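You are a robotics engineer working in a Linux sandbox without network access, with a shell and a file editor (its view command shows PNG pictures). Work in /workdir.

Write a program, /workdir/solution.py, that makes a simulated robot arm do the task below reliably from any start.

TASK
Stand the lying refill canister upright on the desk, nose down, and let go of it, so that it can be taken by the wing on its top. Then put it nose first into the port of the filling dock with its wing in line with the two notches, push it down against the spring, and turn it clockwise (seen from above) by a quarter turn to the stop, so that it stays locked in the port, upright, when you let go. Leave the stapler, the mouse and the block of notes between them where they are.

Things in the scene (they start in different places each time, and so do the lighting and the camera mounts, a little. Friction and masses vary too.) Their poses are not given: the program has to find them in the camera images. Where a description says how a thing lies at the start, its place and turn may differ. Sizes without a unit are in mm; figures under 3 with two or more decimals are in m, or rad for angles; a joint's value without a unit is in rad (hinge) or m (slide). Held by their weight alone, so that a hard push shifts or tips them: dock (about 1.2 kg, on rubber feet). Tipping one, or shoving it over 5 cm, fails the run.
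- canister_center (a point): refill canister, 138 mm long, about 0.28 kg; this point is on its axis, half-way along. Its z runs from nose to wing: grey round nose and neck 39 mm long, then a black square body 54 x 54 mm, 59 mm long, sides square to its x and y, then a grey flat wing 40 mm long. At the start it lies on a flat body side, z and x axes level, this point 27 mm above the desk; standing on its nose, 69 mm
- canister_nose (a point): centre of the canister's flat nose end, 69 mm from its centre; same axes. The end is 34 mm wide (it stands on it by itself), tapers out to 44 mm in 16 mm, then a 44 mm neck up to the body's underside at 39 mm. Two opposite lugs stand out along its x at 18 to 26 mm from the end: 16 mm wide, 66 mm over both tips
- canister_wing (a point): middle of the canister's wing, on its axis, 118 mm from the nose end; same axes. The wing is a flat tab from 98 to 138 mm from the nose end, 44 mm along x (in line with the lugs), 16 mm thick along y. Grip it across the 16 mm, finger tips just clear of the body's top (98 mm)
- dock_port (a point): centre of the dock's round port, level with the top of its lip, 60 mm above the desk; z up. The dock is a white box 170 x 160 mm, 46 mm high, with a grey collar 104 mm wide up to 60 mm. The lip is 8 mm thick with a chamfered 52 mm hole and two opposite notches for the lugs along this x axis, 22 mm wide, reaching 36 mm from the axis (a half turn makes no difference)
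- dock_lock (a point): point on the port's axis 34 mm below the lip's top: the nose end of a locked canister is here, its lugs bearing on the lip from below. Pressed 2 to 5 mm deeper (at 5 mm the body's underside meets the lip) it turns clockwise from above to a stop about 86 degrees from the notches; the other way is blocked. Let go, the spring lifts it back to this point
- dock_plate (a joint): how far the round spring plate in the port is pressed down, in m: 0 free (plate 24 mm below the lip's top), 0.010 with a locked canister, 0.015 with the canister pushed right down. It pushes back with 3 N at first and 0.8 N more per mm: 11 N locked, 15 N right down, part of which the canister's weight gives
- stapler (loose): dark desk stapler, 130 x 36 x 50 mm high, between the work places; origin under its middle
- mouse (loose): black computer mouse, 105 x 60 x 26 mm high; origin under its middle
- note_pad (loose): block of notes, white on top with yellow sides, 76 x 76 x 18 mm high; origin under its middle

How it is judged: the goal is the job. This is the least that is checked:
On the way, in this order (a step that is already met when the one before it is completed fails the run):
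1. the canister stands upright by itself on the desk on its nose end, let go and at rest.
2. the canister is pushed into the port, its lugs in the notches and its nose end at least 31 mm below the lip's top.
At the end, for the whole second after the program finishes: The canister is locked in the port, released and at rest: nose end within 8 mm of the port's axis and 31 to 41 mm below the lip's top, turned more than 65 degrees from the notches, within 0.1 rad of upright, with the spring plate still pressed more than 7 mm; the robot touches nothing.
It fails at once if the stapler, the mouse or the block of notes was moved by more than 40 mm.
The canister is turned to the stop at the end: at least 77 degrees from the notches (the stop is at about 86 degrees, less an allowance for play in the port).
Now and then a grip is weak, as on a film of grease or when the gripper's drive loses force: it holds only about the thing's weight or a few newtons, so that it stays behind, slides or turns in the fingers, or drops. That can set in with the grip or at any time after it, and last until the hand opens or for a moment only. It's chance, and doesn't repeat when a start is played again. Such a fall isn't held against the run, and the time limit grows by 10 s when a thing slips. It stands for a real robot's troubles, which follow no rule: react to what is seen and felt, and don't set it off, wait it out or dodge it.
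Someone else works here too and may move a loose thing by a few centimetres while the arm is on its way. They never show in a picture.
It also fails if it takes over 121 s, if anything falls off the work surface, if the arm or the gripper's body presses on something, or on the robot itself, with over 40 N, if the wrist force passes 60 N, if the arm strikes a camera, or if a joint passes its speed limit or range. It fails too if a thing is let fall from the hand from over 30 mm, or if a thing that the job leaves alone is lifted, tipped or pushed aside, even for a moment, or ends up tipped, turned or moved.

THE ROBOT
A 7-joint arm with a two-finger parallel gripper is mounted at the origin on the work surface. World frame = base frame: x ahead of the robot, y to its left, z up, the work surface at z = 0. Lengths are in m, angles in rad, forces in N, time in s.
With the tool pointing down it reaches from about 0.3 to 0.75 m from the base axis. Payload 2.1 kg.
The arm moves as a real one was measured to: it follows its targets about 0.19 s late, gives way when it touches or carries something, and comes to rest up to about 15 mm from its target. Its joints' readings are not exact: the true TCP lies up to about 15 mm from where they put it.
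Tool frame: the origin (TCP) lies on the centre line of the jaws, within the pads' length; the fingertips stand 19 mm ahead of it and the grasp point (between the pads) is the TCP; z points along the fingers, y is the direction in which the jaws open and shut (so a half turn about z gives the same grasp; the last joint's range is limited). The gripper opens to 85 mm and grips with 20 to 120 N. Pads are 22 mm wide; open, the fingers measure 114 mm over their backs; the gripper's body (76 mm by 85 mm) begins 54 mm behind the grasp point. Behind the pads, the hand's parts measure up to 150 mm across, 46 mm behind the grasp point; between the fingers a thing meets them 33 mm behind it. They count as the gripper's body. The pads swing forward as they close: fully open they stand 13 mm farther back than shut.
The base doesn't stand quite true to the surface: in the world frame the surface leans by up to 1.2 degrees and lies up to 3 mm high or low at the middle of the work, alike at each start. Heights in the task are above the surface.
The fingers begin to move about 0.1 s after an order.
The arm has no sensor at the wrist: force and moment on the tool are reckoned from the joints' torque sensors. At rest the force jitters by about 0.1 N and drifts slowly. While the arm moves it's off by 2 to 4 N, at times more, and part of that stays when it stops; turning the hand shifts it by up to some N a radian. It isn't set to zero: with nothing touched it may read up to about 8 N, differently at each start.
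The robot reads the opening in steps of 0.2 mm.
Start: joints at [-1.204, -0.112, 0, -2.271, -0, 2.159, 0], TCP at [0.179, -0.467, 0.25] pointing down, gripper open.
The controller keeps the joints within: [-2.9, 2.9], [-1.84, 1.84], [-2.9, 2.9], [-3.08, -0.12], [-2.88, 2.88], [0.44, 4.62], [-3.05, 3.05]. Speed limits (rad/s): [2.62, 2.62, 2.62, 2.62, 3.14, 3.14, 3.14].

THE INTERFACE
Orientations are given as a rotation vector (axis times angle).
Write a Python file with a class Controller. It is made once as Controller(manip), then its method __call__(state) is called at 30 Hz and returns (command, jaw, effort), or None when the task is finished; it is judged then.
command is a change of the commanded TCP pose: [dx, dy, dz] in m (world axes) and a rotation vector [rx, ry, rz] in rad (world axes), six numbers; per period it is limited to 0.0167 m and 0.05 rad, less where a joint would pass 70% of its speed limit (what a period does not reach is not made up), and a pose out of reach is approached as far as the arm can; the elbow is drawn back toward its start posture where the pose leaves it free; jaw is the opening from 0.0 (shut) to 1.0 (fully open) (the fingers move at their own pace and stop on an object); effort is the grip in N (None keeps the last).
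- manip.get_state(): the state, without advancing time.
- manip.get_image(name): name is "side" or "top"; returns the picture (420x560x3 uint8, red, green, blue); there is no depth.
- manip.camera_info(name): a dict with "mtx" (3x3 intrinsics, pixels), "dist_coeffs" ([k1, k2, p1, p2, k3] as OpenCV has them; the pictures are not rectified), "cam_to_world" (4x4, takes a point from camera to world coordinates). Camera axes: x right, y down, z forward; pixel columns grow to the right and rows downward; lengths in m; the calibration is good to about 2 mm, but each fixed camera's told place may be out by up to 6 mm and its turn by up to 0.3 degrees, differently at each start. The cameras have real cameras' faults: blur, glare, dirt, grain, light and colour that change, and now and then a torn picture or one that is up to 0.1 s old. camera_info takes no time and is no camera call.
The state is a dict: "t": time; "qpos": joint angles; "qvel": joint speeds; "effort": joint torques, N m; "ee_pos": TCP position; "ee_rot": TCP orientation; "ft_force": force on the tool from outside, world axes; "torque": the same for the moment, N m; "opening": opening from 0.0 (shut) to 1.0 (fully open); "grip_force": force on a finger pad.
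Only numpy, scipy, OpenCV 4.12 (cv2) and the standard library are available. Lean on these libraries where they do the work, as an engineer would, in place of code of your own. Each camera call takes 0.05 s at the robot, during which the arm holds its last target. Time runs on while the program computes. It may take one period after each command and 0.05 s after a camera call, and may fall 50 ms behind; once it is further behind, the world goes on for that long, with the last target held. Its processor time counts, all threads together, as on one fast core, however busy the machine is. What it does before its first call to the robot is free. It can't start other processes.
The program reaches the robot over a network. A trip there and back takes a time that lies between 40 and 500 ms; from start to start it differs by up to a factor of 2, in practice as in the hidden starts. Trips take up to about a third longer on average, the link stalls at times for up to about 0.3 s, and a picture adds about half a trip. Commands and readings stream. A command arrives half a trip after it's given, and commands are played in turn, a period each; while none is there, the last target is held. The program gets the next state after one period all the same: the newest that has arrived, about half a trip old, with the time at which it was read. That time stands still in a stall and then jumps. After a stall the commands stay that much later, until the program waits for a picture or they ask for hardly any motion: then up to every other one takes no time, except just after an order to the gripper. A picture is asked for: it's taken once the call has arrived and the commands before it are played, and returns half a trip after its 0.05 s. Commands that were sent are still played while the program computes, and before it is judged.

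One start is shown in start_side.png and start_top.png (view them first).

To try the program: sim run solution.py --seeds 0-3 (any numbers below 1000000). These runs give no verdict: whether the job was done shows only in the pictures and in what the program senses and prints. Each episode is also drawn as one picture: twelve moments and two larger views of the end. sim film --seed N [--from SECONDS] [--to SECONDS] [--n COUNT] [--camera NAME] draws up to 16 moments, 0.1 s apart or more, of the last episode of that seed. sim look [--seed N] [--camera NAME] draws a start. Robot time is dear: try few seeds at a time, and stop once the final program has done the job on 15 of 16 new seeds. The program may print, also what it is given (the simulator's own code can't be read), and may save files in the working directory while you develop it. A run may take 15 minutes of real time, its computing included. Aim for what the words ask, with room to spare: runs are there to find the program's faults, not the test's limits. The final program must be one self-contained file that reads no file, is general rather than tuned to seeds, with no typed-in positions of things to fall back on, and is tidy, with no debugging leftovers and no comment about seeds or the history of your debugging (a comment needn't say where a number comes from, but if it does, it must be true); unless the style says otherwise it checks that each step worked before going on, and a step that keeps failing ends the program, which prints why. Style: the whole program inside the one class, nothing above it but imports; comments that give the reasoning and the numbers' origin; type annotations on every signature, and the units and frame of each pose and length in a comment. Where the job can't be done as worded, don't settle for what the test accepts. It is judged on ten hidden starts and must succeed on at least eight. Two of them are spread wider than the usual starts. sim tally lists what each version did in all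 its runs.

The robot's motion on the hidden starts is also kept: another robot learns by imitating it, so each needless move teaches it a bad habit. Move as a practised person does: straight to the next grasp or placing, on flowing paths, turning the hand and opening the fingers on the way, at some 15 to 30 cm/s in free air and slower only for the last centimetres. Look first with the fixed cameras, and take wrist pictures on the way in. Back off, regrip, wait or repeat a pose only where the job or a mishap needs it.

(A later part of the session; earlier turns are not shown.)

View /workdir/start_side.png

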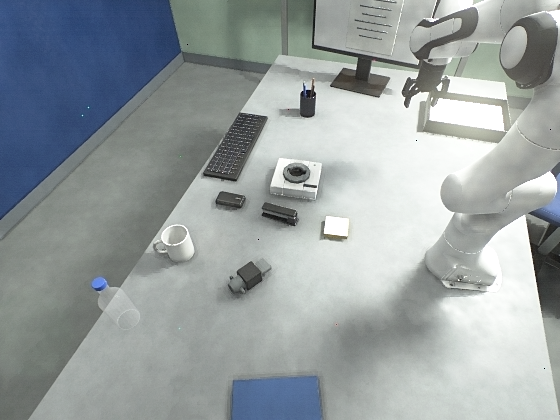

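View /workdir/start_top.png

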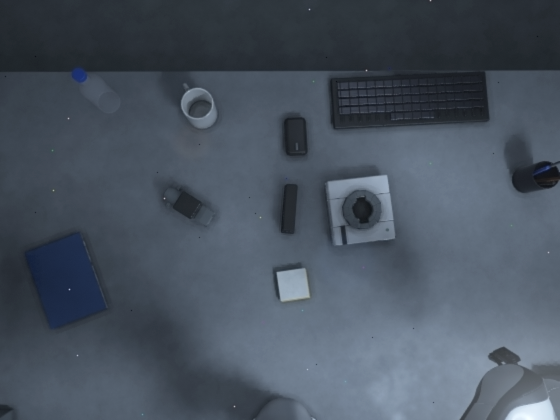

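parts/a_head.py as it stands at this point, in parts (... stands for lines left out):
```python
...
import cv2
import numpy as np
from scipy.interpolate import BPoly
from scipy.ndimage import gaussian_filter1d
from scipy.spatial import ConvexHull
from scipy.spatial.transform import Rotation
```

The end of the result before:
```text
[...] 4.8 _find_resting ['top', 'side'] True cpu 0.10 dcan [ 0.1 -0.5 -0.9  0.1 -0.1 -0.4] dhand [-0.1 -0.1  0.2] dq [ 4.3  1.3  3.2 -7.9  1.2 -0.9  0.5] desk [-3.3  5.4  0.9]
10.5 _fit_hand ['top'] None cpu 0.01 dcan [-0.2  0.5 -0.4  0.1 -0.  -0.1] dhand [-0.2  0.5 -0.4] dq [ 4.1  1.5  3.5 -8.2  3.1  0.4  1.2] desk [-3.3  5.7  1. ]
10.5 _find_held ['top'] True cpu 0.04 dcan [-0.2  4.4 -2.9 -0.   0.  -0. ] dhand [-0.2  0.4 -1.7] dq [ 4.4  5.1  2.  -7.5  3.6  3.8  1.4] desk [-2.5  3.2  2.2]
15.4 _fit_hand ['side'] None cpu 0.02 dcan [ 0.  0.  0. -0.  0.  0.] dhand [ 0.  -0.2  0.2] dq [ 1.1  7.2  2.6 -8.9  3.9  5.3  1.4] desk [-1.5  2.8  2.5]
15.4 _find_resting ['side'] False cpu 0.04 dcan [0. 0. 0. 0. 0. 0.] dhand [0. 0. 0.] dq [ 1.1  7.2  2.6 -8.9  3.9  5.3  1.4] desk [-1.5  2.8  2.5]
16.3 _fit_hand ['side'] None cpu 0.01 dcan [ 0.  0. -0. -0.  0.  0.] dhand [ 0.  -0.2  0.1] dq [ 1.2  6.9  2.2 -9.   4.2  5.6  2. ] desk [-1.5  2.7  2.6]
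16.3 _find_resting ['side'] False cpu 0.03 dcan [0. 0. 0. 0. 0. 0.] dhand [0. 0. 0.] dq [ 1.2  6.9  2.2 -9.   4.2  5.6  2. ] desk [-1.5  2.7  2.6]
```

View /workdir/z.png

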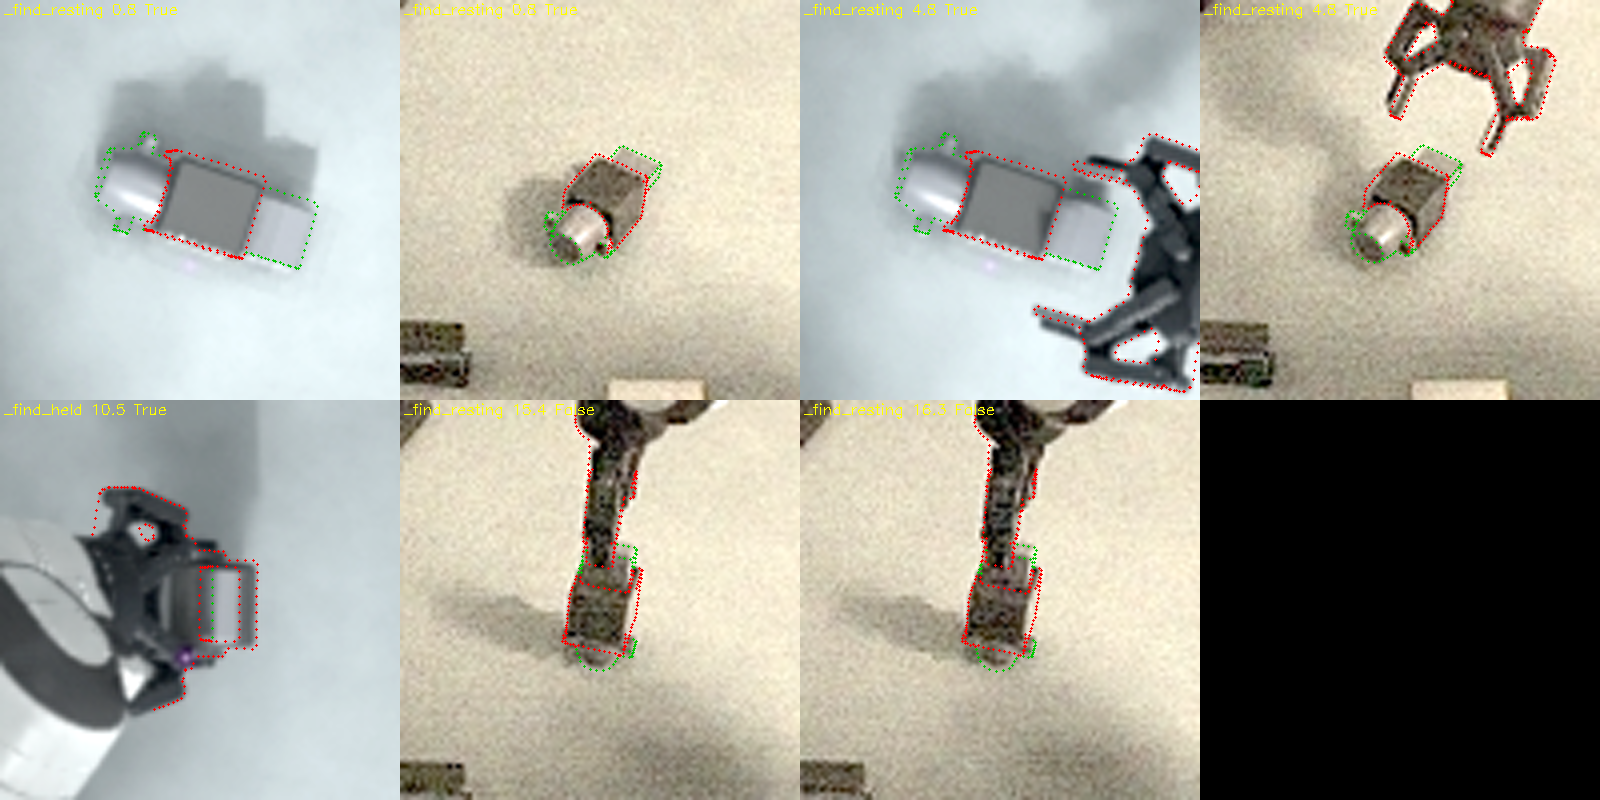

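```bash
cd /workdir; python3 - <<'E'
def sub(p,*pairs):
    s=open(p).read()
    for a,b in pairs:
        assert a in s,a
        s=s.replace(a,b)
    open(p,'w').write(s)
def between(p,a,b,new):
    s=open(p).read();i=s.index(a);j=s.index(b,i) if b else len(s)
    open(p,'w').write(s[:i]+new+s[j:])
between('parts/d_vision.py','    def _likeness','    def _spots','''    def _likeness(self, views: Sequence[View], others: Sequence[tuple[Shape, np.ndarray]]) -> float:
        """How well the shades in and just around the canister's outline follow its tones (-1 to 1)."""
        pose, likeness, count = self._canister(self.x), 0.0, 1e-9
        for view in views:
            outline = self._pixels(view.camera, self._apply(pose, np.vstack(self.canister_shape.corners)), self.x)
            low, high = np.clip([outline.min(0) - 3, outline.max(0) + 4], 0, self.PICTURE_SIZE).astype(int)
            grid = np.mgrid[low[0]:high[0]:2, low[1]:high[1]:2]
            pixels = grid.reshape(2, -1).T
            eye, rays = self._camera(view.camera, self.x)[:3, 3], self._rays(view.camera, pixels)
            (depth, tones), (other, behind) = self._cast([(self.canister_shape, pose)], eye, rays), self._cast(others, eye, rays)
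            around = binary_dilation((depth < self.FAR).reshape(grid.shape[1:])).ravel()
            seen = (depth < other) | (around & np.isin(behind, (self.GREY, self.WHITE)))
            shades, black = view.shade[pixels[seen, 1], pixels[seen, 0]], tones[seen] == self.BLACK
            weight = min(black.sum(), (~black).sum())
            if weight and shades.std():
                likeness, count = likeness - weight * np.corrcoef(shades, black)[0, 1], count + weight
        return likeness / count

''')
sub('parts/d_vision.py',("np.full(len(rays), 9.0)","np.full(len(rays), self.FAR)"),("crossing, 9)","crossing, self.FAR)"),("= 9.0","= self.FAR"))
sub('parts/a_head.py',("import gaussian_filter1d","import binary_dilation, gaussian_filter1d"))
sub('parts/b_init.py',("    FEWEST","    FAR = 9.0                  # m: the depth of a ray that meets nothing\n    FEWEST"),("SPEED = 0.33 ","SPEED = 0.3  "),("HOVER = 0.018","HOVER = 0.02 "),
 ("    TOUCH = 4.5 ","    STIFFNESS = 650.0    # N/m up and down, measured by pressing on the desk\n    WEIGHT = 2.75        # N\n    TOUCH = 4.0 "),
 ("        self.steps =","        self.rested = np.eye(4)      # the canister's world pose when it was last gripped\n        self.steps ="))
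sub('parts/e_motion.py',("        self.trim += np.array(learn) * (0.12 * calm * (shortfall - self.trim) - 0.02 * (1 - calm) * self.trim)",
"""        sag = np.array([0, 0, bool(self.held_gap) * self.WEIGHT / self.STIFFNESS, 0, 0, 0])
        self.trim += np.array(learn) * (0.12 * calm * (shortfall - self.trim) + 0.06 * (1 - calm) * (sag - self.trim))"""),
("""            if count >= len(path) and np.linalg.norm(self._step(self._hand(self.x), grasp)[:3]) < 0.004:
                return
""","""            # The reading is late and so are the fingers: the last millimetres are done by then.
            left = np.linalg.inv(grasp) @ self._hand(self.x)[:, 3]
            if count >= len(path) and abs(left[1]) < 0.003 and np.linalg.norm(left[:3]) < 0.008:
                return
"""))
between('parts/f_job.py','    def _release','    def _stand_up','''    def _release(self, gap: float, lift: float = 0.0) -> Steps:
        """Open the fingers to `gap` (m) and wait until they have left the canister.

        First the strain is taken off the arm, with the hand `lift` (m) higher than it is, so
        that nothing springs away.
        """
        start, self.held_gap = self.goal, 0.0
        strain = self._step(start, self._raised(self._hand(self.x), lift))
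        count = 4 + round(np.linalg.norm(strain[:3]) / 0.004)
        for share in np.arange(1, count + 1) / count:
            yield self._tick(self._stepped(start, share * strain), np.zeros(6))
        gripped, self.jaw = self.state["opening"] * self.STROKE, gap / self.STROKE
        self._hand_over(self._desk)
        for _ in range(60):
            if self.state["opening"] * self.STROKE > min(gripped + 0.003, gap - 0.003):
                return
            yield from self._hold(self.PERIOD)
        raise self.Failure("the fingers don't open")

''')
between('parts/f_job.py','    def _set_down','        def height','''    def _lower(self, path: Sequence[np.ndarray]) -> Generator[np.ndarray, None, bool]:
        """Follow world poses down until something bears the load. Returns whether it does.

        Motion alone may shift the force reading by 4 N, so the hand must have stalled as well.
        """
        force, heights = self.state["ft_force"][2], []
        for goal in path:
            heights.append(self.state["ee_pos"][2])
            load = self.state["ft_force"][2] - force
            lead = self.state["ee_pos"][2] - self.sent[-self.delay][2, 3]
            stalled = len(heights) > 5 and heights[-5] - heights[-1] < 0.001 and lead > 0.003
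            if load > (self.TOUCH if stalled else 3 * self.TOUCH):
                return True
            yield self._tick(goal, self.SIDEWAYS * (load < 0.5 * self.TOUCH))
        return False

    def _set_down(self, pose: np.ndarray) -> Steps:
        """Lower the held canister to a world pose on the desk, until the desk takes its weight."""
        target = self._holding(pose)
        path = self._path(self._raised(target, -0.045), [target[:3, 3]] * 2, 0.035, (0, 0.15))
        if not (yield from self._lower(path)):
            raise self.Mishap("the canister met no desk")

''')
sub('parts/f_job.py',('''        # Take the strain off, so that nothing springs away when the fingers open.
        eased = self._raised(self._hand(self.x), self.FULL_DEPTH - self.LOCK_DEPTH)
        for goal in self._path(eased, speed=0.1):
            yield self._tick(goal, np.zeros(6))
        yield from self._release(0.06)''','''        yield from self._release(0.06, self.FULL_DEPTH - self.LOCK_DEPTH)'''),
("        self.held_gap = gaps[-1]\n","        self.held_gap, self.rested = gaps[-1], self._canister(self.x)\n"),
("-np.clip(0.004 * (self.PRESS - overload), -0.02, 0.025)","-np.clip(0.006 * (self.PRESS - overload), -0.02, 0.04)"))
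between('parts/f_job.py','    def _recover',None,'''    def _recover(self) -> Steps:
        """Let go, rise, and find the canister: close by, or else from the start pose."""
        gripping, self.held_gap = self.jaw == 0, 0.0
        yield from self._hold(self.delay * self.PERIOD)
        self._take_stock()
        if gripping and self.state["opening"] * self.STROKE > 0.005:
            # Some other part of it is between the fingers: put it down rather than drop it.
            yield from self._lower(self._path(self._raised(self.goal, 0.02 - self.goal[2, 3]), speed=0.05))
            yield from self._release(self.STROKE)
        self.jaw = 1.0
        self._hand_over(self._desk)
        self._set_canister(self.rested, [0.01] * 6)
        if self.goal[2, 3] < 0.2:
            yield from self._move(self._raised(self.goal, min(0.1, 0.2 - self.goal[2, 3])), speed=0.2)
        views = yield from self._look()
        near_dock = np.linalg.norm((self._dock(self.x) - self.goal)[:2, 3]) < 0.06
        found = near_dock and self._find_in_port(views)
        if found or self._find_resting(views, self._turned(self.rested, range(-30, 31, 10)), 0.03):
            self._take_stock()
            return
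        self._take_stock()
        yield from self._move(self.home, [self._raised(self.goal, 0.08)[:3, 3]])
        for _ in range(3):
            yield from self._hold(self.ARM_LAG)
            views = [self._view(camera) for camera in self.CAMERA]
            self._take_stock()
            if self._find_canister(views, self._rests()) or self._find_in_port(views):
                return
        raise self.Failure("the canister can't be found at rest on the desk or in the port")
''')
sub('parts/f_job.py',('''How the canister may lie (desk frame): lugs level, as at the start, or one lug down.''','''How the canister may rest (desk frame): as at the start, on a lug, or on its nose.'''),
("@ self._pose(turn=(0, 0, np.pi / 2))]","@ self._pose(turn=(0, 0, np.pi / 2)),\n                self._pose((0, 0, self.HALF_LENGTH))]"))
E
cat > ed.py <<'E'
def sub(p,*pairs):
    s=open(p).read()
    for a,b in pairs:
        assert a in s,a
        s=s.replace(a,b)
    open(p,'w').write(s)
def between(p,a,b,new):
    s=open(p).read();i=s.index(a);j=s.index(b,i) if b else len(s)
    open(p,'w').write(s[:i]+new+s[j:])
E
python3 - <<'E'
from ed import *
sub('parts/z_dev.py',("    def wrap(s,n):","""    def _fit(s,*a):
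        r=super()._fit(*a); s.notes.append('%s%.2f'%(a[2].__name__[1],r)); return r
    def _likeness(s,*a):
        r=super()._likeness(*a); s.notes.append('L%.2f'%r); return r
    def wrap(s,n):"""),("s.phase=''","s.notes=[]"),("            r=f(*a)\n","            s.notes=[]; r=f(*a)\n"),("args=a[1:]","args=a[1:],notes=' '.join(s.notes)"))
sub('show.py',("'cpu %.2f'%e['cpu']","e['notes'],'cpu %.2f'%e['cpu']"))
E
python3 t7.py | cut -c1-170; sh go.sh 4; python3 show.py 4 5 9 99
```

View /workdir/z.png

```text
seed 4: ran (36.09 s, 1.36 s of it while the program computed)
  peaks (forces smoothed over 0.04 s; joint_speed as a share of its limit): {'wrist_N': 25.49, 'joint_speed': 0.52}
    The held canister doesn't show clearly; going on by feel.
    Locked at 34.5 s, 81 degrees from the notches.
1 run
delay 15
9.22 stand_up/move          z123 err [ 6.2 -1.8  2.6 34.7 -3.7 -4.6] trim [ 0.2  0.   3.2 -0.  -0.1 -0.1] F [-4.1  2.1 -2.7] Tz0.19 gap52.9 g86 
9.34 stand_up/move          z106 err [ 2.  -3.1 20.9 37.7 -3.6 -5.4] trim [ 0.1  0.   3.5 -0.  -0.1 -0.1] F [-4.9  0.6 -3.6] Tz0.14 gap52.9 g86 
9.55 stand_up/move          z92 err [ 1.5 -2.7 34.8 27.3 -2.5 -3.7] trim [ 0.1  0.   3.7 -0.  -0.1 -0. ] F [-4.1  1.  -2.9] Tz0.01 gap52.9 g86 
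9.69 look_at_held/look/hold z91 err [-1.  -0.7 34.9 19.9 -1.7 -2.4] trim [ 0.1  0.   3.8 -0.  -0.1 -0. ] F [-3.   0.6 -3.1] Tz-0.06 gap52.9 g86 
9.80 look_at_held/look/hold z91 err [-4.9 -0.2 33.  13.5 -0.6 -1.6] trim [ 0.1  0.   3.8 -0.  -0.1 -0. ] F [-1.9 -0.1 -3. ] Tz-0.08 gap52.9 g86 
9.83 tand_up/set_down/lower z85 err [-0.7 -2.5 35.7  9.8 -1.1 -1.3] trim [ 4.7 -2.8  7.9 -1.6 -0.8  0.1] F [-1.9  0.6 -3.2] Tz-0.11 gap52.9 g86 
10.77 tand_up/set_down/lower z86 err [ 0.4  1.4 -0.6  0.2  0.1  0.1] trim [ 4.3 -3.2  7.9 -1.6 -0.8  0. ] F [-7.3  2.5 -3.8] Tz-0.59 gap52.9 g86 
10.94 tand_up/set_down/lower z89 err [-1.4  2.3 -4.   2.4  0.7 -0.3] trim [ 4.  -3.6  7.9 -1.6 -0.8 -0. ] F [-7.3  2.7 -3.8] Tz-0.60 gap52.9 g86 
11.10 tand_up/set_down/lower z92 err [-4.8  3.6 -7.   2.7  0.8 -0.4] trim [ 4.  -3.6  7.9 -1.6 -0.8 -0. ] F [-7.   2.8 -3.7] Tz-0.58 gap52.9 g86 
11.25 tand_up/set_down/lower z87 err [-6.1  3.5 -1.6  2.5  0.8 -0.4] trim [ 3.7 -3.3  7.9 -1.5 -0.8 -0. ] F [-7.1  3.2 -3.6] Tz-0.61 gap52.9 g86 
11.44 tand_up/set_down/lower z81 err [-5.   2.   6.3  1.3  0.5 -0.1] trim [ 2.7 -2.5  7.9 -1.1 -0.6 -0. ] F [-7.4  3.8 -3.7] Tz-0.66 gap52.9 g86 
11.60 tand_up/set_down/lower z76 err [-3.   2.4 14.2  0.6  0.2  0.1] trim [ 3.3 -3.   7.9 -1.3 -0.7 -0. ] F [-7.2  3.4 -4.5] Tz-0.63 gap52.9 g86 
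11.75 tand_up/set_down/lower z70 err [-1.4  1.5 20.8  0.3  0.1  0.2] trim [ 3.7 -3.6  7.9 -1.5 -0.7 -0.1] F [-6.   3.6 -4.3] Tz-0.56 gap52.9 g86 
11.93 tand_up/set_down/lower z64 err [-2.6  0.4 23.9  0.2  0.3  0. ] trim [ 3.5 -3.1  7.9 -1.3 -0.6 -0.1] F [-4.9  3.2 -3.3] Tz-0.48 gap52.9 g86 
12.07 tand_up/set_down/lower z58 err [-3.8  0.1 25.4  0.   0.5 -0.1] trim [ 3.9 -2.7  7.9 -1.1 -0.7 -0.1] F [-4.4  3.4 -3.2] Tz-0.46 gap52.9 g86 
12.28 tand_up/set_down/lower z54 err [-3.5 -0.9 23.5 -0.5  0.4 -0.2] trim [ 4.3 -2.5  7.9 -1.1 -0.7 -0. ] F [-6.   4.6  4. ] Tz-0.79 gap52.9 g87 
12.40 stand_up/release       z56 err [-0.9 -1.6 23.2 -0.7  0.1 -0.1] trim [ 4.3 -2.5  7.9 -1.1 -0.7 -0. ] F [-5.3  5.1  2.1] Tz-0.67 gap52.9 g87 
12.56 stand_up/release       z69 err [ 0.9 -1.4 10.2 -0.6 -0.1  0.1] trim [ 4.3 -2.5  7.9 -1.1 -0.7 -0. ] F [-6.   5.5  4.5] Tz-0.77 gap52.9 g87 
12.74 stand_up/release/hold  z79 err [ 2.6 -1.3 -0.1 -0.6 -0.3  0.2] trim [ 4.3 -2.5  7.9 -1.1 -0.7 -0. ] F [-6.8  5.8  7. ] Tz-0.88 gap52.9 g87 
12.91 stand_up/release/hold  z79 err [ 3.5 -1.8 -0.1 -0.9 -0.4  0.3] trim [ 4.3 -2.5  7.9 -1.1 -0.7 -0. ] F [-6.5  5.5  5.8] Tz-0.83 gap52.9 g87 
13.04 stand_up/release/hold  z79 err [ 3.6 -1.8  0.1 -1.  -0.4  0.3] trim [ 4.3 -2.5  7.9 -1.1 -0.7 -0. ] F [-5.5  4.9 -0.3] Tz-0.60 gap52.9 g87 
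13.13 stand_up/release/hold  z79 err [ 3.6 -2.   0.3 -1.1 -0.4  0.3] trim [ 4.3 -2.5  7.9 -1.1 -0.7 -0. ] F [-5.3  4.5 -3.7] Tz-0.57 gap52.9 g86 
13.27 take_wing/move         z79 err [ 3.5 -3.1  0.7 -1.2 -0.4  0.3] trim [ 3.9 -2.2  7.8 -0.9 -0.7 -0.1] F [-4.9  4.7 -0.2] Tz-0.53 gap58.8 g0 
13.53 take_wing/move         z86 err [ 5.5 -7.9 -3.3 -1.5 -0.6  0.3] trim [ 1.8 -0.3  6.5 -0.3 -0.4 -0.2] F [-4.9  4.7 -1. ] Tz-0.55 gap85.0 g0 
13.70 take_wing/move         z117 err [  5.5 -19.3 -33.5  -1.6  -0.6   0.3] trim [ 0.3  0.8  5.3  0.1 -0.3 -0.2] F [-4.8  5.  -1.2] Tz-0.55 gap85.0 g0 
13.82 take_wing/move         z145 err [  5.3 -24.  -62.2  -4.3   2.    6.2] trim [-0.4  1.4  4.5  0.3 -0.2 -0.3] F [-4.6  4.9 -1.2] Tz-0.52 gap85.0 g0 
14.01 take_wing/move         z159 err [  4.6 -22.1 -75.5  -8.6   6.4  16.1] trim [-0.4  1.1  3.3  0.3 -0.1 -0.2] F [-4.   4.4 -1.1] Tz-0.49 gap85.0 g0 
14.19 take_wing/move         z167 err [  7.  -11.6 -75.8 -11.9  10.8  26.1] trim [-0.3  0.8  2.5  0.2 -0.1 -0.2] F [-4.5  3.1 -3.2] Tz-0.46 gap85.0 g0 
14.34 take_wing/move         z173 err [ 10.4   0.8 -56.3 -15.4  14.5  35. ] trim [-0.2  0.6  1.8  0.1 -0.1 -0.1] F [-5.1  3.4 -3. ] Tz-0.48 gap85.0 g0 
14.53 take_wing/move         z175 err [  6.8  12.2 -26.7 -16.2  14.9  36.8] trim [-0.1  0.4  1.3  0.1 -0.1 -0.1] F [-4.9  4.  -1.1] Tz-0.46 gap85.0 g0 
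14.70 take_wing/move         z176 err [  4.6  16.6 -12.1 -16.2  15.2  38.3] trim [-0.1  0.3  1.   0.1 -0.  -0.1] F [-4.5  4.1 -1.4] Tz-0.31 gap85.0 g0 
14.85 take_wing/move         z174 err [  3.4  16.6  -4.4 -16.6  15.9  39.8] trim [-0.1  0.2  0.7  0.1 -0.  -0. ] F [-4.5  4.3 -1.6] Tz-0.28 gap85.0 g0 
15.02 take_wing/move         z168 err [  1.8  15.4   4.3 -16.5  16.3  39.6] trim [-0.1  0.2  0.5  0.  -0.  -0. ] F [-3.7  2.7 -2.3] Tz-0.11 gap85.0 g0 
15.16 take_wing/move         z160 err [ -0.1  13.3  13.6 -15.4  16.   37.2] trim [-0.   0.1  0.4  0.  -0.  -0. ] F [-2.8  3.2 -2.4] Tz-0.04 gap85.0 g0 
15.33 take_wing/move         z158 err [ -0.3   9.   16.  -11.3  12.2  27.6] trim [-0.   0.1  0.3  0.  -0.  -0. ] F [-3.1  4.6 -2.2] Tz0.04 gap85.0 g0 
15.40 g/look_again/look/hold z158 err [ 0.4  7.  15.4 -9.6 10.5 23.6] trim [-0.   0.1  0.3  0.  -0.  -0. ] F [-4.8  5.4 -0.4] Tz0.14 gap85.0 g0 
15.50 g/look_again/look/hold z158 err [ 2.3  3.4 14.4 -7.   7.8 17.5] trim [-0.   0.1  0.3  0.  -0.  -0. ] F [-3.8  4.8 -0.9] Tz0.18 gap85.0 g0 
15.53 take_wing/reach        z158 err [ 2.7  4.6 14.  -5.7  5.5 14.2] trim [-0.1  2.3  0.8  0.3 -1.4 -1.3] F [-2.5  4.6 -0.8] Tz0.18 gap85.0 g0 
16.43 take_wing/reach        z156 err [-0.2  1.7  1.7 -0.   0.1 -0.1] trim [-0.1  2.3  0.8  0.3 -1.4 -1.3] F [-4.1  3.6  0.2] Tz0.31 gap85.0 g0 
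16.62 take_wing/reach        z147 err [-1.   7.6 10.6 -0.1  0.6 -0.1] trim [-0.1  2.4  0.8  0.3 -1.4 -1.3] F [-3.9  3.8  0. ] Tz0.31 gap85.0 g0 
16.79 take_wing/reach        z132 err [-1.4 11.5 25.7 -0.3  1.3 -0.2] trim [-0.1  2.4  0.8  0.3 -1.4 -1.3] F [-3.9  3.9 -0. ] Tz0.30 gap77.2 g0 
16.93 take_wing/reach        z120 err [-1.2 11.5 38.2 -0.3  1.2 -0.2] trim [-0.1  2.1  0.5  0.3 -1.3 -1.2] F [-4.1  4.   0. ] Tz0.33 gap57.6 g0 
17.08 take_wing/reach        z116 err [-1.4  9.2 40.8 -0.3  0.9 -0.6] trim [-0.   1.5  0.4  0.2 -0.9 -0.8] F [-4.3  5.6  0.5] Tz0.39 gap48.1 g0 
17.26 take_wing/reach        z116 err [-0.9  5.  33.7 -0.3 -0.1 -1.2] trim [-0.   1.1  0.3  0.1 -0.7 -0.6] F [-3.8  4.2  0.7] Tz0.33 gap48.1 g0 
17.40 take_wing/reach        z116 err [-1.9  2.4 21.2 -0.3 -0.4 -1.4] trim [-0.   0.8  0.1  0.1 -0.5 -0.5] F [-2.3  4.7  0.5] Tz0.31 gap48.1 g0 
17.52 take_wing/reach        z116 err [-2.9  1.7 10.  -0.2 -0.2 -1.3] trim [ 0.7  0.4 -3.7  0.2 -0.5 -0.2] F [-1.8  5.7 -0.4] Tz0.32 gap48.1 g0 
17.69 take_wing/grip/hold    z116 err [-3.7  2.5  1.6 -0.1  0.3 -1.1] trim [ 1.   0.3 -4.1  0.2 -0.6 -0.1] F [-0.9  5.7 -0.3] Tz0.29 gap48.1 g0 
17.85 take_wing/grip/hold    z116 err [-3.8  3.2  0.4 -0.1  0.4 -1. ] trim [ 1.   0.3 -4.1  0.2 -0.6 -0.1] F [-1.1  5.6  0.2] Tz0.30 gap48.1 g0 
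18.01 take_wing/grip/hold    z116 err [-3.8  3.4  0.4 -0.   0.3 -0.8] trim [ 1.   0.3 -4.1  0.2 -0.6 -0.1] F [-1.3  5.4 -0.1] Tz0.31 gap48.1 g0 
18.18 take_wing/grip/hold    z116 err [-4.   3.3 -0.2  0.   0.4 -0.6] trim [ 1.   0.3 -4.1  0.2 -0.6 -0.1] F [-1.1  5.   0.2] Tz0.25 gap48.1 g0 
18.33 take_wing/grip/hold    z116 err [-2.2  2.8  0.5 -0.   0.1 -0.4] trim [ 1.   0.3 -4.1  0.2 -0.6 -0.1] F [-0.4  4.5 -1. ] Tz0.26 gap28.7 g0 
18.46 take_wing/grip/hold    z116 err [-1.1  2.6  1.  -0.   0.  -0.4] trim [ 1.   0.3 -4.1  0.2 -0.6 -0.1] F [-1.7  5.3  2.5] Tz0.26 gap15.1 g81 
18.49 carry/move             z116 err [-1.2  2.6  0.8 -0.   0.  -0.4] trim [ 1.1 -0.  -4.2  0.2 -0.6 -0. ] F [-1.8  4.6  1.2] Tz0.25 gap15.1 g81 
18.61 carry/move             z124 err [-1.2  2.6 -7.   0.   0.  -0.4] trim [ 1.6 -1.1 -4.6  0.2 -0.6  0.1] F [-2.1  4.7  2.2] Tz0.26 gap15.1 g81 
18.85 carry/move             z154 err [ -1.7   0.6 -37.7   0.   -0.   -0.4] trim [ 1.8 -1.7 -4.8  0.2 -0.6  0.2] F [-2.3  4.9  2.8] Tz0.27 gap15.1 g81 
19.02 carry/move             z183 err [ -5.  -11.3 -66.3   0.1   0.1 -11.8] trim [ 2.  -2.  -4.9  0.2 -0.6  0.3] F [-2.4  4.9  3. ] Tz0.27 gap15.1 g81 
19.20 carry/move             z200 err [-10.4 -31.5 -83.1   0.1   0.2 -23.8] trim [ 1.5 -1.6 -2.7  0.1 -0.4  0.2] F [-2.4  5.1  0.9] Tz0.26 gap15.1 g81 
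19.38 carry/move             z211 err [-16.5 -58.8 -92.8   0.1   0.2 -35.8] trim [ 1.1 -1.1 -0.9  0.1 -0.3  0.2] F [-2.2  4.3 -5.7] Tz0.29 gap15.1 g80 
19.55 carry/move             z219 err [-20.2 -87.6 -81.4   0.3   0.5 -43.6] trim [ 0.8 -0.8  0.5  0.1 -0.2  0.1] F [-2.1  5.  -5.9] Tz0.35 gap15.1 g80 
19.69 carry/move             z225 err [ -24.  -114.4  -61.2    0.6    0.4  -47.3] trim [ 0.6 -0.6  1.5  0.  -0.2  0.1] F [-2.8  3.7 -4.6] Tz0.30 gap15.1 g80 
19.85 carry/move             z229 err [ -30.  -135.9  -41.8    0.7    0.2  -48.5] trim [ 0.4 -0.5  2.2  0.  -0.1  0.1] F [-5.3  2.3 -3.6] Tz0.38 gap15.1 g80 
20.05 carry/move             z231 err [ -34.9 -145.5  -28.3    0.7    0.2  -46.1] trim [ 0.3 -0.3  2.8  0.  -0.1  0. ] F [-4.5  1.  -6.2] Tz0.27 gap15.1 g80 
20.21 carry/move             z232 err [ -40.7 -160.1  -22.5    0.6    0.4  -46.2] trim [ 0.2 -0.2  3.1  0.  -0.1  0. ] F [-5.6  1.4 -3.4] Tz0.36 gap15.1 g80 
20.36 carry/move             z232 err [ -46.  -174.8  -17.     0.4    0.4  -46.6] trim [ 0.2 -0.2  3.4  0.  -0.   0. ] F [-5.4  1.1 -5.2] Tz0.33 gap15.1 g80 
20.56 carry/move             z230 err [ -48.9 -173.7   -8.2    0.4    0.2  -43. ] trim [ 0.1 -0.1  3.6  0.  -0.   0. ] F [-4.3 -0.3 -4.2] Tz0.27 gap15.1 g80 
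20.70 carry/move             z228 err [ -55.2 -184.4   -0.1    0.4    0.   -43.3] trim [ 0.1 -0.1  3.8  0.  -0.   0. ] F [-5.8  0.3 -4.6] Tz0.29 gap15.1 g80 
20.89 carry/move             z224 err [ -57.1 -179.5    7.7    0.6   -0.1  -40.4] trim [ 0.1 -0.1  3.9  0.  -0.   0. ] F [-6.  -0.8 -3.9] Tz0.29 gap15.1 g80 
21.02 carry/move             z217 err [ -62.1 -192.9   14.9    0.6   -0.1  -42.4] trim [ 0.1 -0.1  4.   0.  -0.   0. ] F [-7.2  0.1 -5.4] Tz0.28 gap15.1 g80 
21.13 carry/move             z206 err [ -62.8 -192.4   24.8    0.6   -0.1  -42. ] trim [ 0.  -0.   4.1  0.  -0.   0. ] F [-7.6 -1.1 -3.3] Tz0.33 gap15.1 g80 
21.38 carry/move             z201 err [ -45.3 -123.6   26.9    0.6   -0.2  -26.4] trim [ 0.  -0.   4.1  0.  -0.   0. ] F [-4.9 -2.  -5.2] Tz0.22 gap15.1 g80 
21.48 look_at_held/look/hold z201 err [-37.8 -94.6  25.1   0.5  -0.2 -20.3] trim [ 0.  -0.   4.1  0.  -0.   0. ] F [-3.1 -1.8 -3.8] Tz0.16 gap15.1 g80 
21.62 look_at_held/look/hold z201 err [-27.2 -53.6  20.9   0.5  -0.3 -11.4] trim [ 0.  -0.   4.1  0.  -0.   0. ] F [-3.2 -0.7 -3.1] Tz0.08 gap15.1 g80 
23.11 look_at_held/look/hold z197 err [ 0.1 -0.1 -0.  -0.  -0.  -0. ] trim [ 0.   0.7  8.  -0.4  0.3  0.5] F [-2.  -0.4 -4.1] Tz0.01 gap15.1 g80 d-16.1 o1.2 a0.6
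23.18 insert                 z197 err [-1.   1.2  0.7  0.5  0.2 -0.1] trim [-1.   2.   8.7  0.1  0.5  0.5] F [-2.  -0.4 -4.2] Tz0.00 gap15.1 g80 d-16.0 o1.4 a0.6
24.57 insert                 z197 err [ 0.5 -1.   0.1 -0.1 -0.2 -0.1] trim [-1.   2.   8.7  0.1  0.5  0.5] F [-2.8 -0.5 -3.9] Tz0.03 gap15.1 g80 d-15.4 o3.8 a0.5
24.74 insert                 z192 err [ 1.  -2.2  5.  -0.2 -0.9 -0.5] trim [-1.   2.   8.7  0.1  0.5  0.5] F [-2.9 -0.5 -4. ] Tz-0.00 gap15.1 g80 d-15.4 o3.8 a0.5
24.88 insert                 z184 err [ 1.  -2.3 13.1 -0.2 -0.9 -0.5] trim [-1.   2.   8.7  0.1  0.5  0.5] F [-2.9 -0.5 -4. ] Tz0.01 gap15.1 g80 d-15.4 o3.8 a0.5
25.07 insert                 z176 err [ 1.5 -2.9 20.1 -0.4 -0.9 -0.4] trim [-1.2  2.3  8.7  0.1  0.5  0.4] F [-2.9 -0.4 -3.8] Tz0.01 gap15.1 g80 d-15.2 o4.9 a0.4
25.23 insert                 z174 err [ 0.1 -2.6 22.7 -0.4 -0.6 -0.2] trim [-1.1  2.4  8.7  0.2  0.6  0.4] F [-2.4 -0.6 -3.9] Tz0.03 gap15.1 g80 d-14.9 o3.6 a0.2
25.36 insert/push            z172 err [-0.8 -2.4 21.7 -0.4 -0.3 -0. ] trim [-0.8  2.3  8.7  0.2  0.5  0.4] F [-2.7 -1.2 -2.9] Tz0.04 gap15.1 g80 d-12.5 o3.2 a0.0
25.56 insert/push            z166 err [-2.5 -3.2 19.4 -0.7  0.4  0.1] trim [-0.3  2.6  8.7  0.3  0.4  0.3] F [-2.2 -1.4 -3.3] Tz0.05 gap15.1 g80 d-4.0 o5.7 a-0.0
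25.73 insert/push            z159 err [-3.9 -3.6 18.9 -0.9  0.9  0.1] trim [0.9 4.  8.7 0.6 0.1 0.3] F [-0.  -0.1 -2.6] Tz0.03 gap15.1 g80 d2.9 o8.1 a-0.0
25.90 insert/push            z154 err [-3.6 -3.1 23.3 -0.9  0.9  0. ] trim [ 1.6  4.5  8.7  0.8 -0.1  0.3] F [-0.8 -0.6 -1.8] Tz0.04 gap15.1 g80 d3.8 o7.4 a0.0
26.07 insert/push            z149 err [-3.  -2.8 26.6 -0.8  0.8 -0. ] trim [ 1.7  4.2  8.7  0.8 -0.1  0.3] F [-1.  -0.3 -2.4] Tz0.03 gap15.1 g80 d5.7 o6.6 a0.0
26.23 insert/push            z144 err [-1.7 -1.9 26.8 -0.7  0.8 -0. ] trim [ 1.6  3.7  8.7  0.7 -0.2  0.3] F [-1.  -1.1 -3. ] Tz0.05 gap15.1 g80 d11.0 o4.8 a0.0
26.39 insert/push            z137 err [-0.2 -0.8 26.3 -0.5  0.7 -0. ] trim [ 1.5  3.7  8.7  0.8 -0.3  0.2] F [-2.4 -0.7 -4.7] Tz0.03 gap15.1 g80 d18.2 o2.5 a0.0
26.57 insert/push            z131 err [ 1.  -0.1 27.4 -0.4  0.6 -0. ] trim [ 1.2  3.7  8.7  0.9 -0.4  0.2] F [-3.6 -1.6 -0.9] Tz0.06 gap15.1 g80 d23.2 o1.2 a0.0
26.73 insert/push            z126 err [ 1.4 -0.  32.  -0.4  0.5 -0.1] trim [ 0.9  3.3  8.7  0.8 -0.5  0.2] F [-4.2 -1.3  0. ] Tz0.03 gap15.1 g80 d23.7 o1.0 a0.1
26.91 insert/push            z120 err [ 1.3 -0.  34.8 -0.3  0.3 -0.1] trim [ 0.8  3.2  8.7  0.8 -0.5  0.2] F [-4.4 -0.6  1.9] Tz-0.03 gap15.1 g81 d26.1 o1.1 a0.1
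27.07 insert/push            z115 err [ 0.9 -0.2 37.5 -0.2  0.2 -0.1] trim [ 0.8  3.2  8.7  0.8 -0.5  0.2] F [-5.3 -0.8  4.9] Tz-0.02 gap15.1 g81 d29.2 o1.1 a0.1
27.22 insert/push            z110 err [ 0.7 -0.3 40.7 -0.2  0.1 -0.1] trim [ 0.8  3.2  8.7  0.8 -0.5  0.2] F [-4.7 -0.9  7. ] Tz-0.02 gap15.1 g81 d31.1 o1.1 a0.1
27.38 insert/push            z105 err [ 0.5 -0.4 43.5 -0.1 -0.  -0.1] trim [ 0.8  3.2  8.7  0.8 -0.5  0.2] F [-4.6 -0.9  8.9] Tz0.00 gap15.1 g81 d32.8 o1.1 a0.1
27.57 insert/push            z101 err [ 0.3 -0.5 45.4 -0.1 -0.1 -0.1] trim [ 0.8  3.2  8.7  0.8 -0.5  0.2] F [-4.6 -1.4 10.8] Tz0.01 gap15.1 g82 d35.0 o1.2 a0.1
27.73 insert/push            z97 err [ 0.2 -0.5 47.5 -0.  -0.2 -0.1] trim [ 0.8  3.2  8.7  0.8 -0.5  0.2] F [-4.8 -1.9 12.2] Tz0.03 gap15.1 g82 d37.3 o1.2 a0.1
27.89 turn                   z95 err [ 0.2 -0.6 48.7 -0.  -0.2 -0.1] trim [ 0.8  3.2  8.7  0.8 -0.5  0.2] F [-6.4 -2.7 17. ] Tz0.04 gap15.1 g82 d37.8 o1.2 a0.1
28.07 turn                   z95 err [ 0.3 -0.6 48.6 -0.  -0.2  1.6] trim [ 0.8  3.2  8.7  0.8 -0.5  0.2] F [-7.4 -3.3 19.7] Tz0.08 gap15.1 g83 d37.9 o1.2 a0.1
28.19 turn                   z95 err [ 0.3 -0.6 48.5 -0.  -0.3  6.7] trim [ 0.8  3.2  8.7  0.8 -0.5  0.2] F [-7.9 -3.6 21.4] Tz0.08 gap15.1 g83 d37.9 o1.2 a0.1
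28.41 turn                   z95 err [ 0.3 -0.5 48.4  0.  -0.3 14.7] trim [ 0.8  3.2  8.7  0.8 -0.5  0.2] F [-8.5 -4.  23.5] Tz0.07 gap15.1 g83 d38.0 o1.2 a0.1
28.56 turn                   z95 err [ 0.6 -0.4 48.5  0.1 -0.4 24.8] trim [ 0.8  3.2  8.7  0.8 -0.5  0.2] F [-7.8 -3.6 22.3] Tz0.13 gap15.1 g83 d38.0 o1.3 a0.3
28.69 turn                   z95 err [ 1.8 -0.3 48.6  0.3 -0.7 35.2] trim [ 0.8  3.2  8.7  0.8 -0.5  0.2] F [-6.2 -2.8 20.1] Tz0.10 gap15.1 g83 d37.9 o2.5 a1.5
28.91 turn                   z95 err [ 2.9  0.2 48.6  0.5 -1.  40.4] trim [ 0.8  3.2  8.7  0.8 -0.5  0.2] F [-8.2 -3.5 22.3] Tz0.30 gap15.1 g83 d37.9 o4.0 a8.3
29.07 turn                   z95 err [ 2.8  0.7 48.6  0.5 -1.1 43.3] trim [ 0.8  3.2  8.7  0.8 -0.5  0.2] F [-7.1 -0.8 22.1] Tz0.16 gap15.1 g83 d37.8 o4.0 a16.9
29.22 turn                   z95 err [ 2.8  0.9 48.7  0.5 -1.1 44.3] trim [ 0.8  3.2  8.7  0.8 -0.5  0.2] F [-10.9  -2.9  22. ] Tz0.37 gap15.1 g83 d37.8 o4.1 a25.7
29.41 turn                   z95 err [ 2.4  1.  48.7  0.6 -0.9 38.5] trim [ 0.8  3.2  8.7  0.8 -0.5  0.2] F [-11.1  -3.5  21.3] Tz0.42 gap15.1 g84 d37.8 o3.8 a38.9
29.57 turn                   z95 err [ 2.1  0.5 48.7  0.6 -0.8 31.9] trim [ 0.8  3.2  8.7  0.8 -0.5  0.2] F [-12.9  -4.3  21.3] Tz0.58 gap15.1 g84 d37.8 o3.2 a50.0
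29.75 turn                   z95 err [ 1.6  0.5 48.7  0.6 -0.6 21.5] trim [ 0.8  3.2  8.7  0.8 -0.5  0.2] F [-12.2  -3.9  19.2] Tz0.59 gap15.1 g84 d37.7 o2.9 a61.9
29.88 turn                   z95 err [ 1.5  0.3 48.8  0.6 -0.5 16.1] trim [ 0.8  3.2  8.7  0.8 -0.5  0.2] F [-12.6  -4.4  21.7] Tz0.55 gap15.1 g84 d37.7 o2.7 a68.7
30.04 turn                   z95 err [ 0.9  0.8 48.8  0.5 -0.4 10.6] trim [ 0.8  3.2  8.7  0.8 -0.5  0.2] F [-12.6  -3.1  21.7] Tz0.52 gap15.1 g84 d37.7 o2.5 a75.6
30.23 turn                   z95 err [ 0.8  0.9 48.8  0.5 -0.4  7.7] trim [ 0.8  3.2  8.7  0.8 -0.5  0.2] F [-11.9  -1.6  21.6] Tz0.46 gap15.1 g84 d37.7 o2.5 a79.9
30.36 turn                   z95 err [ 0.8  0.9 48.8  0.5 -0.4  7.7] trim [ 0.8  3.2  8.7  0.8 -0.5  0.2] F [-11.7  -0.6  21. ] Tz0.44 gap15.1 g84 d37.6 o2.5 a81.4
30.58 turn                   z95 err [ 0.6  1.2 48.8  0.5 -0.4  7.2] trim [ 0.8  3.2  8.7  0.8 -0.5  0.2] F [-12.1   0.2  20.6] Tz0.61 gap15.1 g84 d37.6 o2.6 a83.3
30.74 turn                   z95 err [ 0.2  1.5 48.9  0.5 -0.4  7.3] trim [ 0.8  3.2  8.7  0.8 -0.5  0.2] F [-11.8   0.6  20.5] Tz0.60 gap15.1 g84 d37.6 o2.7 a84.6
30.87 turn/release           z98 err [-0.1  1.7 45.7  0.5 -0.3  6.7] trim [ 0.8  3.2  8.7  0.8 -0.5  0.2] F [-11.9   0.3  20.4] Tz0.66 gap15.1 g84 d37.6 o2.9 a85.6
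31.04 turn/release           z114 err [-0.2  1.3 29.9  0.4 -0.2  3.6] trim [ 0.8  3.2  8.7  0.8 -0.5  0.2] F [-12.2  -0.4  20. ] Tz1.13 gap15.1 g84 d37.6 o3.0 a86.7
31.18 turn/release           z130 err [-0.1  0.7 14.   0.3 -0.   0.8] trim [ 0.8  3.2  8.7  0.8 -0.5  0.2] F [-11.6  -0.7  19.8] Tz1.43 gap15.1 g84 d37.6 o3.1 a87.3
31.38 turn/release           z146 err [ 0.4  0.4 -1.8  0.3  0.  -2.4] trim [ 0.8  3.2  8.7  0.8 -0.5  0.2] F [-9.1  0.7 16.9] Tz1.38 gap15.1 g84 d37.6 o3.7 a88.5
31.44 turn/release/hold      z149 err [ 0.4  0.3 -4.8  0.2  0.  -2.8] trim [ 0.8  3.2  8.7  0.8 -0.5  0.2] F [-8.7  0.7 14.1] Tz1.32 gap15.1 g83 d37.4 o3.7 a88.4
31.61 turn/release/hold      z149 err [ 0.4  0.3 -4.5  0.2  0.  -2.5] trim [ 0.8  3.2  8.7  0.8 -0.5  0.2] F [-8.1  0.4  6.7] Tz1.04 gap15.1 g82 d37.4 o3.7 a88.4
31.76 turn/release/hold      z149 err [ 0.5  0.2 -4.2  0.2 -0.  -2.1] trim [ 0.8  3.2  8.7  0.8 -0.5  0.2] F [-7.4  0.4  1.3] Tz0.81 gap15.1 g81 d37.4 o3.7 a88.4
31.90 turn/release/hold      z149 err [ 0.7  0.1 -0.8  0.3 -0.1 -1.2] trim [ 0.8  3.2  8.7  0.8 -0.5  0.2] F [-8.7 -1.3  1. ] Tz0.54 gap15.1 g81 d37.4 o3.7 a88.4
32.04 check_lock/move        z149 err [ 0.4  1.   1.9  0.5 -0.1 -0.7] trim [ 0.8  3.1  8.4  0.8 -0.5  0.3] F [-6.2  0.9 -2.8] Tz0.35 gap27.0 g0 d37.4 o3.7 a88.4
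32.22 check_lock/move        z153 err [ 0.6  3.5 -0.5  0.9 -0.1 -0.6] trim [ 0.5  1.9  6.9  0.4 -0.4  0.6] F [-7.2  0.2 -3. ] Tz0.44 gap52.9 g0 d37.4 o3.7 a88.4
32.38 check_lock/move        z174 err [  0.5   4.1 -21.1   1.   -0.1  -0.6] trim [ 0.4  0.7  5.6  0.2 -0.4  0.7] F [-7.3  0.4 -3.9] Tz0.46 gap60.0 g0 d37.4 o3.7 a88.4
32.54 check_lock/move        z204 err [  0.6   3.9 -50.5   1.   -0.1  -0.5] trim [ 0.3  0.   5.   0.  -0.4  0.7] F [-7.4  0.5 -3.8] Tz0.46 gap60.0 g0 d37.4 o3.7 a88.4
32.70 check_lock/move        z221 err [  0.8   3.4 -68.    0.9  -0.2  -0.3] trim [ 0.2 -0.2  3.9 -0.1 -0.3  0.6] F [-7.5  1.1 -3.5] Tz0.45 gap60.0 g0 d37.4 o3.7 a88.4
32.84 check_lock/move        z224 err [  2.2   3.4 -67.9   0.8  -0.5  -0.1] trim [ 0.1 -0.1  2.9 -0.  -0.2  0.5] F [-8.3  1.7 -4.1] Tz0.47 gap60.0 g0 d37.4 o3.7 a88.4
32.84 check_lock/look/hold   z224 err [  2.2   3.4 -67.9   0.8  -0.5  -0.1] trim [ 0.1 -0.1  2.9 -0.  -0.2  0.5] F [-8.3  1.7 -4.1] Tz0.47 gap60.0 g0 d37.4 o3.7 a88.4
33.05 check_lock/look/hold   z224 err [  3.7   3.3 -44.8   0.6  -0.6   0.2] trim [ 0.1 -0.1  2.9 -0.  -0.2  0.5] F [-6.3  0.8 -3.9] Tz0.38 gap60.0 g0 d37.4 o3.7 a88.4
33.08                        z225 err [  0.7   0.8 -42.1  -0.2   0.2  -0.3] trim [-2.7 -2.2 -0.4 -0.9  0.6 -0. ] F [-7.2  0.4 -3.3] Tz0.44 gap60.0 g0 d34.0 o3.5 a81.0
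0.8 _find_dock ['top', 'side'] True d0.46 cpu 0.26 dcan [ 0.   0.   1.9 -0.2  0.3  0. ] dhand [0. 0. 0.] dq [0. 0. 0. 0. 0. 0. 0.] desk [-1.3 -2.8  6.1]
0.8 _find_resting ['top', 'side'] True c0.29 L0.62 c0.22 L0.62 c0.20 L0.49 c0.18 L0.47 c0.17 L0.70 c0.17 L0.69 cpu 0.13 dcan [ 450.2 -198.9   22.9   89.6  -13.1  -13.4] dhand [0. 0. 0.] dq [0. 0. 0. 0. 0. 0. 0.] desk [-1.8  2.9  3. ]
0.8 _find_canister ['top', 'side'] True c0.29 L0.62 c0.22 L0.62 c0.20 L0.49 c0.18 L0.47 c0.17 L0.70 c0.17 L0.69 cpu 0.25 dcan [ 450.2 -198.9   22.9   89.6  -13.1  -13.4] dhand [0. 0. 0.] dq [0. 0. 0. 0. 0. 0. 0.] desk [-1.8  2.9  3. ]
0.8 _fit_hand ['top', 'side'] None h0.37 cpu 0.02 dcan [-1.5 -0.8  0.3 -0.   0.   0. ] dhand [ 3.3  2.6 -2.5] dq [ 3.8  2.9  3.6 -2.2  2.2 -0.2  0.7] desk [-1.6  2.4  3.1]
4.9 _fit_hand ['top', 'side'] None h0.41 cpu 0.04 dcan [ 3.3 -1.9 -1.4  0.1 -0.   0.3] dhand [-1.7  1.4 -1.1] dq [ 3.9  2.5  3.  -6.7  1.9 -0.2  0.4] desk [-2.7  3.8  2.3]
4.9 _find_resting ['top', 'side'] True c0.27 L0.62 c0.27 L0.62 cpu 0.12 dcan [-0.9  0.1 -0.7  0.1  0.  -0.3] dhand [ 0.  -0.2  0.3] dq [ 3.9  1.8  2.9 -6.7  1.6 -0.1  0.3] desk [-3.   5.3  2.2]
10.5 _fit_hand ['top'] None h0.36 cpu 0.02 dcan [-1.6  1.9 -1.4  0.2  0.1 -0.2] dhand [-1.6  2.1 -1.6] dq [ 3.5  1.8  4.9 -9.5 10.1  2.6 -0.1] desk [-3.1  6.1  2.4]
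10.5 _find_held ['top'] True c0.33 L0.58 c0.41 L0.68 cpu 0.04 dcan [ -0.8   1.  -27.9   0.9  -0.1  -0.1] dhand [-0.2 -0.1 -0.1] dq [ 3.3  2.2  4.6 -9.5 10.9  2.3 -0. ] desk [-3.4  6.8  2.5]
16.2 _fit_hand ['side'] None h0.43 cpu 0.01 dcan [ 0.  0. -0. -0.  0.  0.] dhand [ 0.  -0.4  0.1] dq [ 4.3 -0.8  3.6 -9.9 11.1  1.9  1.1] desk [-4.3  8.9  1.7]
16.2 _find_resting ['side'] True c0.23 L0.46 c0.29 L0.57 cpu 0.04 dcan [  1.5 -14.8  -0.2   0.   -0.    1.3] dhand [-0.2 -0.1 -0.1] dq [  4.1  -0.9   3.4 -10.3  11.    2.1   1. ] desk [-4.4  8.8  1.6]
22.8 _fit_hand ['top', 'side'] None h0.34 cpu 0.03 dcan [ 0.  -0.2 -0.  -0.  -0.  -0. ] dhand [ 0.  -0.2  0. ] dq [  3.7  -1.    3.4 -10.6  10.8   2.2   1.1] desk [-4.4  8.5  1.6]
22.8 _find_held ['top', 'side'] False c0.23 L0.39 c0.23 L0.38 cpu 0.08 dcan [ 0.6 -0.3  0.1 -0.  -0.   0. ] dhand [ 0.2 -0.1  0.1] dq [  3.7  -0.8   3.  -10.2  10.9   2.6   0.8] desk [-4.6  9.2  3.3]
24.3 _fit_hand ['top', 'side'] None h0.36 cpu 0.02 dcan [ 0.   0.1  0.   0.   0.  -0. ] dhand [-0.   0.1 -0. ] dq [  3.7  -0.7   3.1 -10.1  11.    2.6   0.9] desk [-4.6  9.1  3.3]
24.3 _find_held ['top', 'side'] False c0.24 L0.34 c0.23 L0.31 cpu 0.08 dcan [ 0.2 -0.1  0.  -0.  -0.   0. ] dhand [ 0. -0. -0.] dq [ 3.7 -0.5  2.9 -9.8 11.   2.6  0.7] desk [-4.7  9.7  4.6]
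34.5 _fit_hand ['top', 'side'] None h0.41 cpu 0.03 dcan [ 0.  -0.9 -1.6  0.1  0.1 -0.1] dhand [ 0.3 -0.8 -2.2] dq [ 1.6  2.9  3.9 -9.8 10.8  3.6  1.3] desk [-4.9 12.5  4. ]
34.5 _find_resting ['top', 'side'] True c0.23 L0.56 c0.23 L0.57 c0.22 L0.62 cpu 0.08 dcan [ 0.8  2.5  5.9 -0.6  0.   6.6] dhand [-0.1  0.1 -0. ] dq [ 1.7  3.1  3.8 -9.6 10.8  3.6  1.2] desk [-5.1 12.8  4.6]
34.5 _find_in_port ['top', 'side'] True c0.23 L0.56 c0.23 L0.57 c0.22 L0.62 cpu 0.11 dcan [ 0.9  2.4  5.6 -0.6  0.   6.6] dhand [ 0.   0.  -0.1] dq [ 1.7  3.1  3.8 -9.6 10.8  3.6  1.2] desk [-5.1 12.8  4.6]
Traceback (most recent call last):
  File "/workdir/t7.py", line 4, in <module>
    c=Controller(load(0));rest=c._pose((0,0,.027),(np.pi/2,0,0));of=c._fit;last=[0]
  File "<string>", line 138, in __init__
AttributeError: 'Controller' object has no attribute '_reading'
```

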